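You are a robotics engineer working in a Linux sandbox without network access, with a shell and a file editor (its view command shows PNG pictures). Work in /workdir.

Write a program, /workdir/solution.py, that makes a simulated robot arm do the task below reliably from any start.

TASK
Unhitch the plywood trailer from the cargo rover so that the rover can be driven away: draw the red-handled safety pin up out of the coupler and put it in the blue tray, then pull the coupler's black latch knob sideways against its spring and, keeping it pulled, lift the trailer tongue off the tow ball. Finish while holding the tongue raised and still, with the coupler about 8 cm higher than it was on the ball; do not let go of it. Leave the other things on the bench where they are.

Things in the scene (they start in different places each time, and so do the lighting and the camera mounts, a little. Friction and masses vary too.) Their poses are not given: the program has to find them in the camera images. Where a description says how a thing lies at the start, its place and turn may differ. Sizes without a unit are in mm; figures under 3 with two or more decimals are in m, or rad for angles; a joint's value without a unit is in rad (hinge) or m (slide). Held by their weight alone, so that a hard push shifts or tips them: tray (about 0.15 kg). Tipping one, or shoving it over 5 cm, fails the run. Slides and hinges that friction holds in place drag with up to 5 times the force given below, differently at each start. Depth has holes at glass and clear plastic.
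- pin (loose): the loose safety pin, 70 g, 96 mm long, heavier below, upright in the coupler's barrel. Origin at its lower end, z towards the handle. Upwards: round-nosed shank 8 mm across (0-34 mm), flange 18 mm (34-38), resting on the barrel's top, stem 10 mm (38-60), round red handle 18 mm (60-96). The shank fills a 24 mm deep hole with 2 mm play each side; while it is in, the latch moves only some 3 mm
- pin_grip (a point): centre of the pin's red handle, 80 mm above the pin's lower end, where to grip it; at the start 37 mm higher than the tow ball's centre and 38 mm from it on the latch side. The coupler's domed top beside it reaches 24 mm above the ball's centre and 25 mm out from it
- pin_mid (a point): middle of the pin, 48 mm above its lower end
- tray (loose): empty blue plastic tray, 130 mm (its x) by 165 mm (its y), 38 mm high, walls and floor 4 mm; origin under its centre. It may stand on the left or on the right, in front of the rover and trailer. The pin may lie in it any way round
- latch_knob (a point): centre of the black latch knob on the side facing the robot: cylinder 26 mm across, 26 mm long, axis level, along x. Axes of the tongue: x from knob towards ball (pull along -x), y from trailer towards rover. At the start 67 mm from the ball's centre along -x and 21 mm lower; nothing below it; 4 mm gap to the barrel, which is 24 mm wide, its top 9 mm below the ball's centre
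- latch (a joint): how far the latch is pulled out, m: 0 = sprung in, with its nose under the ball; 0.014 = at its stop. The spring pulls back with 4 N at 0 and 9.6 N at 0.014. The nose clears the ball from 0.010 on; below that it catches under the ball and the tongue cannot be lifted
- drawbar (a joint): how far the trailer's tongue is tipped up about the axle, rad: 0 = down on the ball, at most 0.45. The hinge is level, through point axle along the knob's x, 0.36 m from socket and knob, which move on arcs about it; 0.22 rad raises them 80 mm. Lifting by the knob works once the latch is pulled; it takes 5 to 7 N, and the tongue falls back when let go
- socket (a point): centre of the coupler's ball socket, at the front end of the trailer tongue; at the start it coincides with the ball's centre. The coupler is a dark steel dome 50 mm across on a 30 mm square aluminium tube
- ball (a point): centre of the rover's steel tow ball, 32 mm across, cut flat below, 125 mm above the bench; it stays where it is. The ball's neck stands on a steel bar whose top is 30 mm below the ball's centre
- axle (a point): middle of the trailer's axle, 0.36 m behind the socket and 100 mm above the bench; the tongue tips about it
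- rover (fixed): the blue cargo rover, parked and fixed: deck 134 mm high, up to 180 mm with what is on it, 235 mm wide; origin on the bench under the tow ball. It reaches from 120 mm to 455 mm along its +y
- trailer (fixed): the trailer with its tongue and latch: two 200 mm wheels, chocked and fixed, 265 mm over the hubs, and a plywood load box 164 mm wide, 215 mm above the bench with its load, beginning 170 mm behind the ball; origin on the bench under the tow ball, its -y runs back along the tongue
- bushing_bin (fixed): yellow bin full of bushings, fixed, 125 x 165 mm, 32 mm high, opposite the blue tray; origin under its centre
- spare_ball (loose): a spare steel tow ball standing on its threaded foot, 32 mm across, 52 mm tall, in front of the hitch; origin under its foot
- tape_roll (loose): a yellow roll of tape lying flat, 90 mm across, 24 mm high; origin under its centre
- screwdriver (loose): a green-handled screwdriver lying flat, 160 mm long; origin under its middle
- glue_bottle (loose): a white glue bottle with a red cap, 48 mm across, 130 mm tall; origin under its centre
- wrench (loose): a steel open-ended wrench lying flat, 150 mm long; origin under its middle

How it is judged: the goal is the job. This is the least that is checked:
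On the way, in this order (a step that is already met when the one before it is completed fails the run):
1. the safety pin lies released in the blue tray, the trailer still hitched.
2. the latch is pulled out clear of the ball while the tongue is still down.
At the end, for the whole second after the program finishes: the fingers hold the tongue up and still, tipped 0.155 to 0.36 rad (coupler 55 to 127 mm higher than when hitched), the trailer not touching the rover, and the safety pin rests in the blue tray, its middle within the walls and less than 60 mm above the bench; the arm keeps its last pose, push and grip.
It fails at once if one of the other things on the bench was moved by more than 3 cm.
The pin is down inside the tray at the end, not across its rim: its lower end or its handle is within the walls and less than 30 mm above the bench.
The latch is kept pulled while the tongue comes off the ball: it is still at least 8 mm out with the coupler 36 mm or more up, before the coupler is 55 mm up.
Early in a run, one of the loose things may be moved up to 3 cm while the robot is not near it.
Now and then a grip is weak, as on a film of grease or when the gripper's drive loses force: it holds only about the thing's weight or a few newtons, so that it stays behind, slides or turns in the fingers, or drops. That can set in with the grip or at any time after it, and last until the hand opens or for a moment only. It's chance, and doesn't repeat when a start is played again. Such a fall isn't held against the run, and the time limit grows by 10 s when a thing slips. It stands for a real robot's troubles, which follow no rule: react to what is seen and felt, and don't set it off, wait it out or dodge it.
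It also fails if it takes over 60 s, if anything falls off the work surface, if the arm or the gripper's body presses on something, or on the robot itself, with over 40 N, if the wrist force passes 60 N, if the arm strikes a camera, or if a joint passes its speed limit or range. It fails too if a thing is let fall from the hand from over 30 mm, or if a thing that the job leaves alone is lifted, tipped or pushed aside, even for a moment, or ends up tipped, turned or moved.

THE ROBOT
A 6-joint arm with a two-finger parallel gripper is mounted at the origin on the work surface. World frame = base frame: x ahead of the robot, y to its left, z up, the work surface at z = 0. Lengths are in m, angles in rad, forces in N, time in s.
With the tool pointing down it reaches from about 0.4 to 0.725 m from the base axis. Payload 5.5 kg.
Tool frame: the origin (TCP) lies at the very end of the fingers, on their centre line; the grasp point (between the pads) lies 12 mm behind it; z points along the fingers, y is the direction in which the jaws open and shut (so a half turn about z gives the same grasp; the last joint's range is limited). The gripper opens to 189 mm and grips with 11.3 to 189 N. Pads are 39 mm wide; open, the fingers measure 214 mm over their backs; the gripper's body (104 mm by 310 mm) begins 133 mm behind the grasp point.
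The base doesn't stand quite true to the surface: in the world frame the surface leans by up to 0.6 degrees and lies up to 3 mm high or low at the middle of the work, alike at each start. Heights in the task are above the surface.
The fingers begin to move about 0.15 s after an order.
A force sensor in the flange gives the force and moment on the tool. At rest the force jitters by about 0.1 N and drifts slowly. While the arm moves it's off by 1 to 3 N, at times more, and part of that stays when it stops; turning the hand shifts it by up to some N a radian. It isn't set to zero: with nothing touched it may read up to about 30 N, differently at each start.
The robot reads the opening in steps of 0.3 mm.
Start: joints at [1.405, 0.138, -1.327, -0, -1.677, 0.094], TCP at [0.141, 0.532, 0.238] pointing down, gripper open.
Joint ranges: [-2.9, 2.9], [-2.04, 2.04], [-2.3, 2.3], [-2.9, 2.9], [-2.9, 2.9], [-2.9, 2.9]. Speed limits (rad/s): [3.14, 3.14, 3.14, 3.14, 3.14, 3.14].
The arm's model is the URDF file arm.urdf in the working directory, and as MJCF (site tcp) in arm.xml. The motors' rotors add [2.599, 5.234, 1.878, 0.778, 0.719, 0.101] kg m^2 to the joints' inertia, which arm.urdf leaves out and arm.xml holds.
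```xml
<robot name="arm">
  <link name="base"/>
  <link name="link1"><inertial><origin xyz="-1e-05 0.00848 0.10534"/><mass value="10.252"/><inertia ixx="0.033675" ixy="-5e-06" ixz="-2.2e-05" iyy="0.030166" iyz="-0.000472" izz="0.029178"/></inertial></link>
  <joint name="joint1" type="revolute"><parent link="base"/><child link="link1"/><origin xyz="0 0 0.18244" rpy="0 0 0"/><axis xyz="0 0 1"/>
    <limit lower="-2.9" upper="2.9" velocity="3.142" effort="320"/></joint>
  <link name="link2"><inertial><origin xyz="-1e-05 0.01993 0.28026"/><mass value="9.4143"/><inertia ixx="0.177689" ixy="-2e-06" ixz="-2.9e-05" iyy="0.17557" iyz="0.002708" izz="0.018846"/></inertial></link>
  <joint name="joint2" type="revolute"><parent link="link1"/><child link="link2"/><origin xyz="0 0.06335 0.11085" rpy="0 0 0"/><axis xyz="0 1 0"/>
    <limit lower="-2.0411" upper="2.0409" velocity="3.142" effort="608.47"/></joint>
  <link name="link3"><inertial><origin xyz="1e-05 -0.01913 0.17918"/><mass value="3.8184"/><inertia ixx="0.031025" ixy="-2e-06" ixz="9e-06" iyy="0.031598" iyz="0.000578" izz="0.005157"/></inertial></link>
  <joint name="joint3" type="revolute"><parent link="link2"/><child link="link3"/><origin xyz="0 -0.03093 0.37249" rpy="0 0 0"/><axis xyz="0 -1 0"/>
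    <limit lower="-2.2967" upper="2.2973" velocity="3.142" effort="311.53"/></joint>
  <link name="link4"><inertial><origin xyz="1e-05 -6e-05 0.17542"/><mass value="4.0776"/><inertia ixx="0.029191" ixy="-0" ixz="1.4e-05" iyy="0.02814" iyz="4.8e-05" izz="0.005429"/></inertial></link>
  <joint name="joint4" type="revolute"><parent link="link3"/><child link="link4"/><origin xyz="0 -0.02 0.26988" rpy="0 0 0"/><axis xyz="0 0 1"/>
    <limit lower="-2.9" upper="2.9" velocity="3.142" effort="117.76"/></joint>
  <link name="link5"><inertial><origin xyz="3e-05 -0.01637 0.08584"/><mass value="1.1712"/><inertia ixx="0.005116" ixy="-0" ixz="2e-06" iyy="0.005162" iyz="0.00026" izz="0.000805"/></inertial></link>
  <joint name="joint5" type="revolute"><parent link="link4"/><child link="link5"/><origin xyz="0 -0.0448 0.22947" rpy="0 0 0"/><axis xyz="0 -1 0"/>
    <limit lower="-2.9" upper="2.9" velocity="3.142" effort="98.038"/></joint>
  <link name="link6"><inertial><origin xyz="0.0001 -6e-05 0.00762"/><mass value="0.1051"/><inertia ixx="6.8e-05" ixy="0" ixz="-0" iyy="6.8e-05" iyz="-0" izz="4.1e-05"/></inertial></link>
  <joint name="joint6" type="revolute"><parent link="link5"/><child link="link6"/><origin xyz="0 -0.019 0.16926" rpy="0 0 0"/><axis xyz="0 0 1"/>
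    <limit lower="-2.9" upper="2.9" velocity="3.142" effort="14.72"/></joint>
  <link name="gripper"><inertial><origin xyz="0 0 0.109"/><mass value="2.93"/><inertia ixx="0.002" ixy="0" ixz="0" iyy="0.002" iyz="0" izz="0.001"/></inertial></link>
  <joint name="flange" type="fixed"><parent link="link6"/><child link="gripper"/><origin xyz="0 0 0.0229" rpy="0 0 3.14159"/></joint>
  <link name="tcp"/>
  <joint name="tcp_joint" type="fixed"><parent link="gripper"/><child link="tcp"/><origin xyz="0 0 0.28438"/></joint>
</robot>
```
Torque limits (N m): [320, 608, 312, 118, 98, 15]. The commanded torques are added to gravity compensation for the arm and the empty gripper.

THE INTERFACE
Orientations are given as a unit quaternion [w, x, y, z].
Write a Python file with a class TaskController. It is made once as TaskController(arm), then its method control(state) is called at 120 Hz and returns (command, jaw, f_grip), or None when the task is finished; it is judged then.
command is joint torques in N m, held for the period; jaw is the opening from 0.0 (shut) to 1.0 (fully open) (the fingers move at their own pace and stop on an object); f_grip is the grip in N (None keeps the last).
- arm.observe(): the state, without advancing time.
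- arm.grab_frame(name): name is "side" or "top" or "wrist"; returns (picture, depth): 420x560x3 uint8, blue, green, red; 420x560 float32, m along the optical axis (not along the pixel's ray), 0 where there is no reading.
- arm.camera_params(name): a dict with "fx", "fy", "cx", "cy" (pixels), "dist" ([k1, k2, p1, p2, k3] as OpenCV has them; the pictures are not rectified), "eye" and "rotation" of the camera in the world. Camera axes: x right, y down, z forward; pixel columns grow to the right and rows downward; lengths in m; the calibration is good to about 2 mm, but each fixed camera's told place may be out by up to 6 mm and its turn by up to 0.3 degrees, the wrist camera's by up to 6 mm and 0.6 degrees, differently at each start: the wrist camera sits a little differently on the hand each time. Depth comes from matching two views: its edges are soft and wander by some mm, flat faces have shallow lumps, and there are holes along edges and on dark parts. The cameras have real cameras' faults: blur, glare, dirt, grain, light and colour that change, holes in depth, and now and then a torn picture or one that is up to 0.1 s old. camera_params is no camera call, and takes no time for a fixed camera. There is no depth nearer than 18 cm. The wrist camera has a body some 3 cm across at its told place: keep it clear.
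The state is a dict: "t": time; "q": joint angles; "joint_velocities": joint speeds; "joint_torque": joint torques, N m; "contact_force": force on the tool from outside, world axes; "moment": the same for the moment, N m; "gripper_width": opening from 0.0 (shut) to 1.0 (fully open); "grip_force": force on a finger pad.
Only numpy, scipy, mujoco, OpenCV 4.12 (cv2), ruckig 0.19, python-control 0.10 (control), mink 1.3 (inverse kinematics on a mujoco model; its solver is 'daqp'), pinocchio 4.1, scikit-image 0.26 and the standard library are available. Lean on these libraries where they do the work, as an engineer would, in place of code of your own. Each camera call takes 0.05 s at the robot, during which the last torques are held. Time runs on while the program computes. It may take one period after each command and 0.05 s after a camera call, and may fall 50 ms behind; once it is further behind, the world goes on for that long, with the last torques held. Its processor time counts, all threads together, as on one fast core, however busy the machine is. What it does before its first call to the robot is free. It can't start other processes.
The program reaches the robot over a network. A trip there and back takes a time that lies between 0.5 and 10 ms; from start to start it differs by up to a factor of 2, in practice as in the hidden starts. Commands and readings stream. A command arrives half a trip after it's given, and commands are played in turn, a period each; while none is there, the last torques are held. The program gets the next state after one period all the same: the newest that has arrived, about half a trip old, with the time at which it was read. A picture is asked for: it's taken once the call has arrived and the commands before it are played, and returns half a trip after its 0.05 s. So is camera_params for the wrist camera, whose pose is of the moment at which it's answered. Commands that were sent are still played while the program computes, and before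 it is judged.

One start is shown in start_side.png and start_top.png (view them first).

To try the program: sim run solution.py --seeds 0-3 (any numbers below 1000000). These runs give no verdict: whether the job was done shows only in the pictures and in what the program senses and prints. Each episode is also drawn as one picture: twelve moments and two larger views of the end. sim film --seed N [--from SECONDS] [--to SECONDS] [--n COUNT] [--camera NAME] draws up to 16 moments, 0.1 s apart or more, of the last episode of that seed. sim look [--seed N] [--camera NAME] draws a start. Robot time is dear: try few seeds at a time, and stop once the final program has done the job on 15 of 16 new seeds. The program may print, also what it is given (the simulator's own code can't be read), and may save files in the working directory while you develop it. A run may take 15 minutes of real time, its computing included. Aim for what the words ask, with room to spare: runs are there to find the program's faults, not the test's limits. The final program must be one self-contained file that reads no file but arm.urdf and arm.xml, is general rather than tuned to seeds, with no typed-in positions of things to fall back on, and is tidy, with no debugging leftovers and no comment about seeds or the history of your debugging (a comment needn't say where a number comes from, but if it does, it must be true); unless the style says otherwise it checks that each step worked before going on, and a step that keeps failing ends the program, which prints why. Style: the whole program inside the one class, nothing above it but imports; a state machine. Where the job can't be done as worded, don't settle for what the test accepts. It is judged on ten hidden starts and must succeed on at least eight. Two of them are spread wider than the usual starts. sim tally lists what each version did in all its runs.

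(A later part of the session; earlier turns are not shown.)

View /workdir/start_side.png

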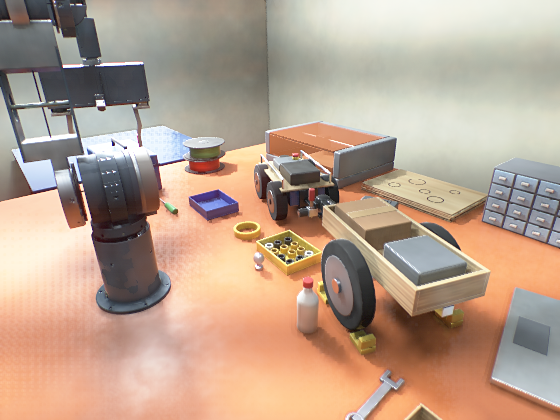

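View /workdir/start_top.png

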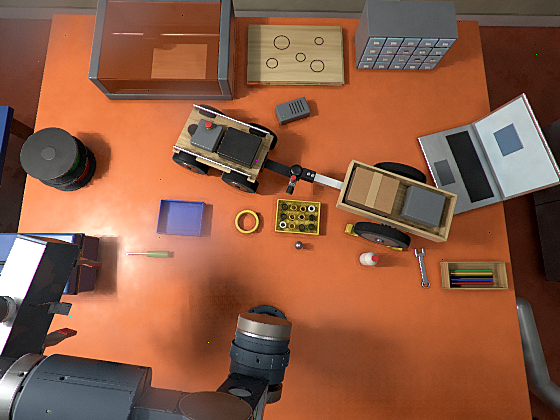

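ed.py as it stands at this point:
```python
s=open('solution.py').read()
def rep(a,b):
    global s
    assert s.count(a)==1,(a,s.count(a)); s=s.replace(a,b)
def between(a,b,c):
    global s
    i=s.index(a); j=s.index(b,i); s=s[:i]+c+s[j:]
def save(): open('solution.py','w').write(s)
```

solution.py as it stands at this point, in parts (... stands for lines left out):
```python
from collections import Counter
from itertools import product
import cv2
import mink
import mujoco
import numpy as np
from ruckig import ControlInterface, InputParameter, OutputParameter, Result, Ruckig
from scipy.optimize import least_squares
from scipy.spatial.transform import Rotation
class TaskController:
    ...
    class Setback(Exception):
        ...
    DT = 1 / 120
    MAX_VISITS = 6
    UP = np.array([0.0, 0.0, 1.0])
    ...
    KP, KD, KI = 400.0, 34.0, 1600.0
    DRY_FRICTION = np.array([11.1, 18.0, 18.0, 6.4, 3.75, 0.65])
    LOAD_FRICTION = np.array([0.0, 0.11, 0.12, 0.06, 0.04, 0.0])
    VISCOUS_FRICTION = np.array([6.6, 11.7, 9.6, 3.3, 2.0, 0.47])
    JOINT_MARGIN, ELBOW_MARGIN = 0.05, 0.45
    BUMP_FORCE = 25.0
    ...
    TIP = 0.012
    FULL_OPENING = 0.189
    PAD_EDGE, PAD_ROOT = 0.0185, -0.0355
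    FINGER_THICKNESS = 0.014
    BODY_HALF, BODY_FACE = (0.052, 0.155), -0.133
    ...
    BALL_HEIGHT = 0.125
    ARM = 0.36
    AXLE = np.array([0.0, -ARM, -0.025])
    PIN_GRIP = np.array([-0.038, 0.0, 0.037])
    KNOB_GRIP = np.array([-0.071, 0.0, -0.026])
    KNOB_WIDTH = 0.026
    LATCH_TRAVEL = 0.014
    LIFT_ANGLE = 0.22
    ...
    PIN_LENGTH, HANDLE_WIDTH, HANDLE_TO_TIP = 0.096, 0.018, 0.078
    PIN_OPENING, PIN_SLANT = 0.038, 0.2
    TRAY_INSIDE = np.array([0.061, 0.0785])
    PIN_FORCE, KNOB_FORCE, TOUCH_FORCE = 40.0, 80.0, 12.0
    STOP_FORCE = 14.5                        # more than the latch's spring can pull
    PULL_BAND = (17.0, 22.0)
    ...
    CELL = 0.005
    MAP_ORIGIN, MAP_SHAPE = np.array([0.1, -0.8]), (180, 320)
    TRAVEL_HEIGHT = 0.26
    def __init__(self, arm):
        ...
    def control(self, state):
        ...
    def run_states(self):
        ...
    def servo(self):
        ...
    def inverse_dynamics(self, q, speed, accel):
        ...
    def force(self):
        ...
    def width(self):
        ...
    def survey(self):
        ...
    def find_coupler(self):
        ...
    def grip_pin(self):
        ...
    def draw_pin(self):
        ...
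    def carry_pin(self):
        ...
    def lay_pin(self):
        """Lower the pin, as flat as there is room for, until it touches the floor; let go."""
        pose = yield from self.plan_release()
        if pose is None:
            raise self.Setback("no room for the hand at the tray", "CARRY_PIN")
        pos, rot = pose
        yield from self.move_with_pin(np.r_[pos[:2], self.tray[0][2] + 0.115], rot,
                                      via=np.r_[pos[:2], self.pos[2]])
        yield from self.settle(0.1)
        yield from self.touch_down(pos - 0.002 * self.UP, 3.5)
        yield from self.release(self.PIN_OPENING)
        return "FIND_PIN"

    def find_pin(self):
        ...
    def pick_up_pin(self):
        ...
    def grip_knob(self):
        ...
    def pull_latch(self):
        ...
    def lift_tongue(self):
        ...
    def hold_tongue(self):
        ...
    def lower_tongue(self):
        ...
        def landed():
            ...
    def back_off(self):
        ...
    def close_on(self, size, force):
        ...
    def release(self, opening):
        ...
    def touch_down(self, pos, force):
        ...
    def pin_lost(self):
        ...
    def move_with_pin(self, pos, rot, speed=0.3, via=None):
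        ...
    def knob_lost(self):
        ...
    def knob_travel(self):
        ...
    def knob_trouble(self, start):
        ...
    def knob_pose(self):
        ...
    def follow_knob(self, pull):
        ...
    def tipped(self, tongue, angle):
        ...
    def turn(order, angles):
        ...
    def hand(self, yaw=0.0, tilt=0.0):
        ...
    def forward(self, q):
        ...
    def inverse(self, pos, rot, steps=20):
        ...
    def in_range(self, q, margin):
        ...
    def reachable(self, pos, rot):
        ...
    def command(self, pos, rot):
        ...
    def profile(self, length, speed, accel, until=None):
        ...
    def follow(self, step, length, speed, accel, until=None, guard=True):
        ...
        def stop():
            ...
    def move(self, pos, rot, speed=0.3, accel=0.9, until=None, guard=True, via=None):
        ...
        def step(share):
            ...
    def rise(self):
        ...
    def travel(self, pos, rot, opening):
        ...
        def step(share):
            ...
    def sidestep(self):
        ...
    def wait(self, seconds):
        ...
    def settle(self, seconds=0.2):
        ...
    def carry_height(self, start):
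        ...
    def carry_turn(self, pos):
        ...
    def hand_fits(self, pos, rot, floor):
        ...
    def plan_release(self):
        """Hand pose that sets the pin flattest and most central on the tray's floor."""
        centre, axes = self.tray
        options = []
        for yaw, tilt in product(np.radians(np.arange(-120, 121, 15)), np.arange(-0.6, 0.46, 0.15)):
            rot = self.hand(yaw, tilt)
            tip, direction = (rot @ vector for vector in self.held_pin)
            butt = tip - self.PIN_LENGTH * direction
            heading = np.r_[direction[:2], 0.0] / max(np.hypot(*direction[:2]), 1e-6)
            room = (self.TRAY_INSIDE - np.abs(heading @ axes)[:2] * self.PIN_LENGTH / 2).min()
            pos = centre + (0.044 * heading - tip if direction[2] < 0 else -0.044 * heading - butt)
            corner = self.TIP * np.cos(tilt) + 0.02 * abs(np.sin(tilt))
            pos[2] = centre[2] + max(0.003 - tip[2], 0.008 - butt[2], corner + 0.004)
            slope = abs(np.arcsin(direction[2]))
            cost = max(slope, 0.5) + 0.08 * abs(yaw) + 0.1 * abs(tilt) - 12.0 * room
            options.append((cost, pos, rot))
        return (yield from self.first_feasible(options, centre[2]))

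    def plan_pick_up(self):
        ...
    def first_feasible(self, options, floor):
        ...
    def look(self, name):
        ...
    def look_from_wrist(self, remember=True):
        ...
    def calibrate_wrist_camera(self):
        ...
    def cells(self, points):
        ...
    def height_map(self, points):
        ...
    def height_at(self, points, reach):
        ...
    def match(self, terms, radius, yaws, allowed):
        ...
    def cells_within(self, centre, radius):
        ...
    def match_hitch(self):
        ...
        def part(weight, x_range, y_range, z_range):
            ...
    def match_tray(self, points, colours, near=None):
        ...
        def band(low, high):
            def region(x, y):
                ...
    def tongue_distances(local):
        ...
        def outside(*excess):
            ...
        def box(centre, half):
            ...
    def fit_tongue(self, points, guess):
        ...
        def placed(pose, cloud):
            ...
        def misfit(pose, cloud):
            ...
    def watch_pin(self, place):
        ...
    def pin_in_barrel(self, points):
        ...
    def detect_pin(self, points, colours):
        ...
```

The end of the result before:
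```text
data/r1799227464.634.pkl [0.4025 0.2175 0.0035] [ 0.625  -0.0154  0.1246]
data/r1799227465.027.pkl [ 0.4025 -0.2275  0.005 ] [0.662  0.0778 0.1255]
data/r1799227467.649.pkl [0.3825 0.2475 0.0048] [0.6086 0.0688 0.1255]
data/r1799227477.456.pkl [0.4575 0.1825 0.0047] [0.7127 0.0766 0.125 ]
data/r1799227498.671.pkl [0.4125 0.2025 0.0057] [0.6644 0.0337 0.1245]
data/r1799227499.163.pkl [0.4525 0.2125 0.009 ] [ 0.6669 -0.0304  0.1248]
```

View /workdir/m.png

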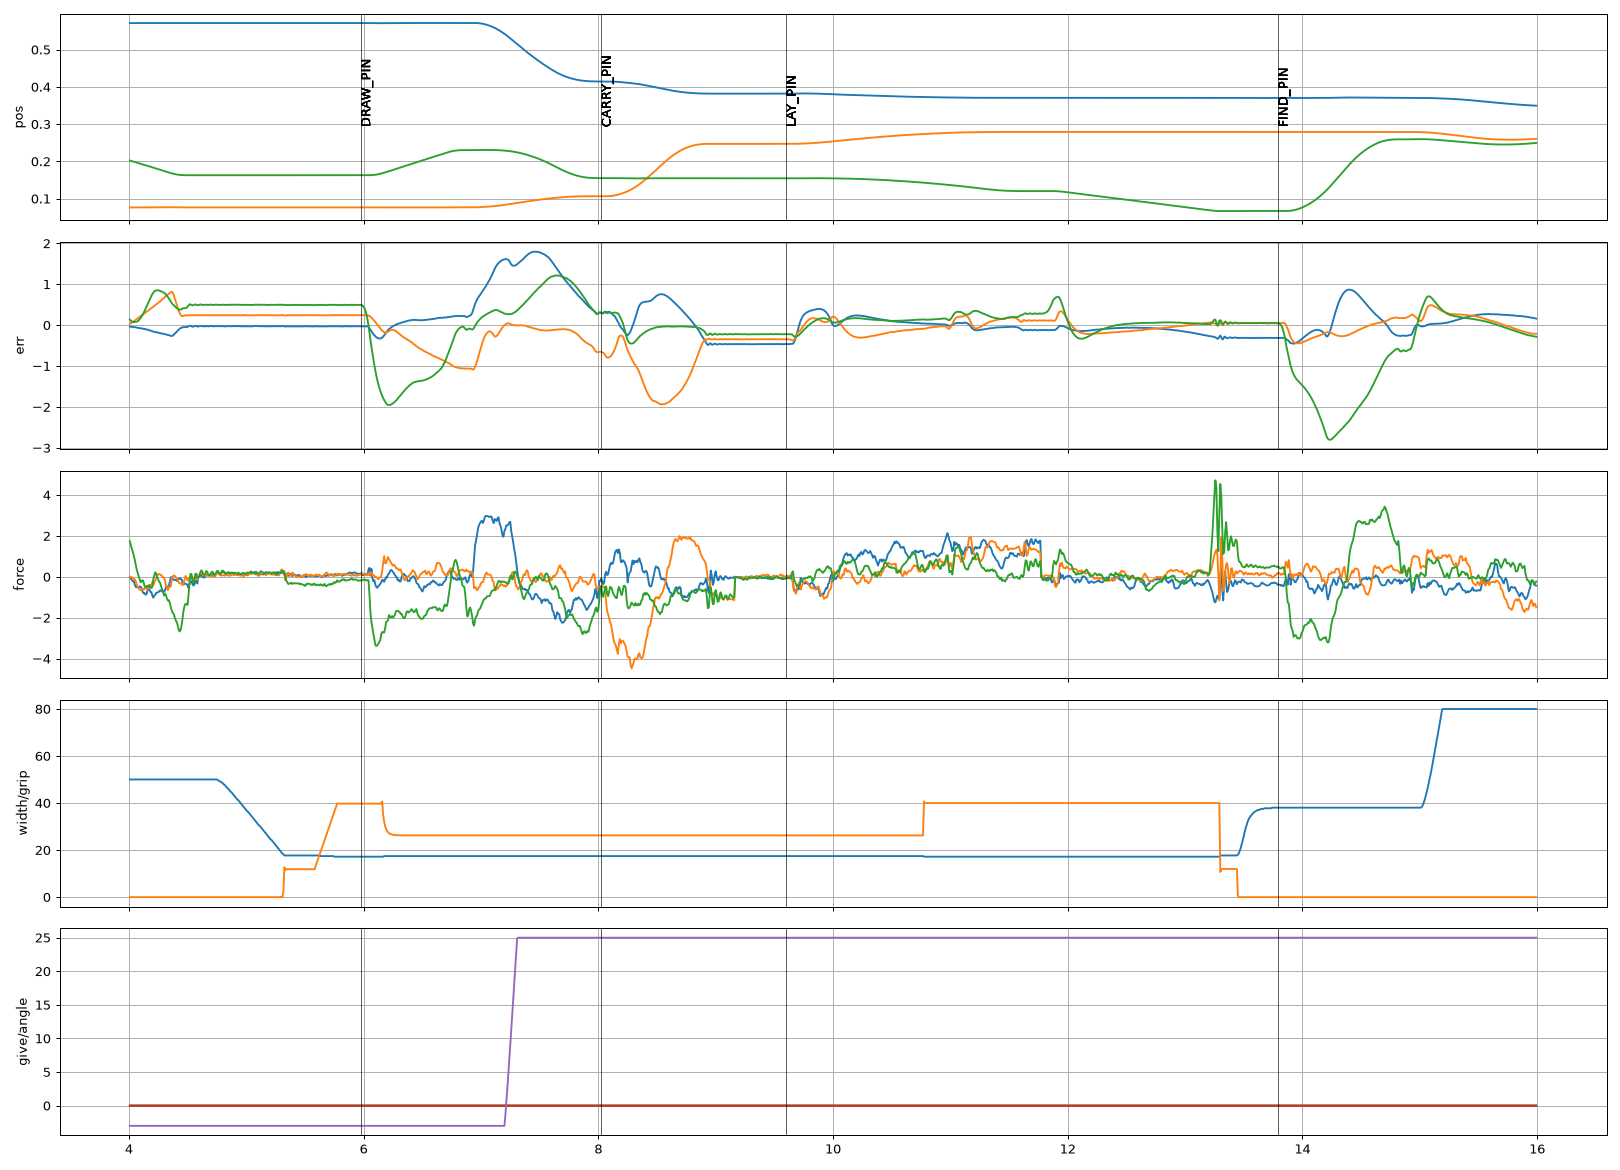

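```bash
cd /workdir; python - <<'E'
from ed import *
rep("""        yield from self.move_with_pin(np.r_[pos[:2], self.tray[0][2] + 0.115], rot,
                                      via=np.r_[pos[:2], self.pos[2]])
""","""        yield from self.move_with_pin(np.r_[pos[:2], self.pos[2]], rot)
        yield from self.move_with_pin(np.r_[pos[:2], self.tray[0][2] + 0.115], rot)
""")
rep("""            pos = centre + (0.044 * heading - tip if direction[2] < 0 else -0.044 * heading - butt)
""","""            offset = heading * min(0.044, 0.25 * np.hypot(*direction[:2]))    # it topples back over the centre
            pos = centre + (offset - tip if direction[2] < 0 else -offset - butt)
""")
save()
E
rm -f l.txt; for s in $(seq 100 129); do sim look --seed $s --camera top | awk '{print $2}' >> l.txt; done; python -c "
import cv2,numpy as np
im=[cv2.imread(f.strip())[60:300,90:490] for f in open('l.txt')]
for k,i in enumerate(im): cv2.putText(i,str(100+k),(2,230),0,.6,(0,0,0),2)
cv2.imwrite('m.png',np.vstack([np.hstack(im[i*5:i*5+5]) for i in range(6)]))"
```

View /workdir/m.png

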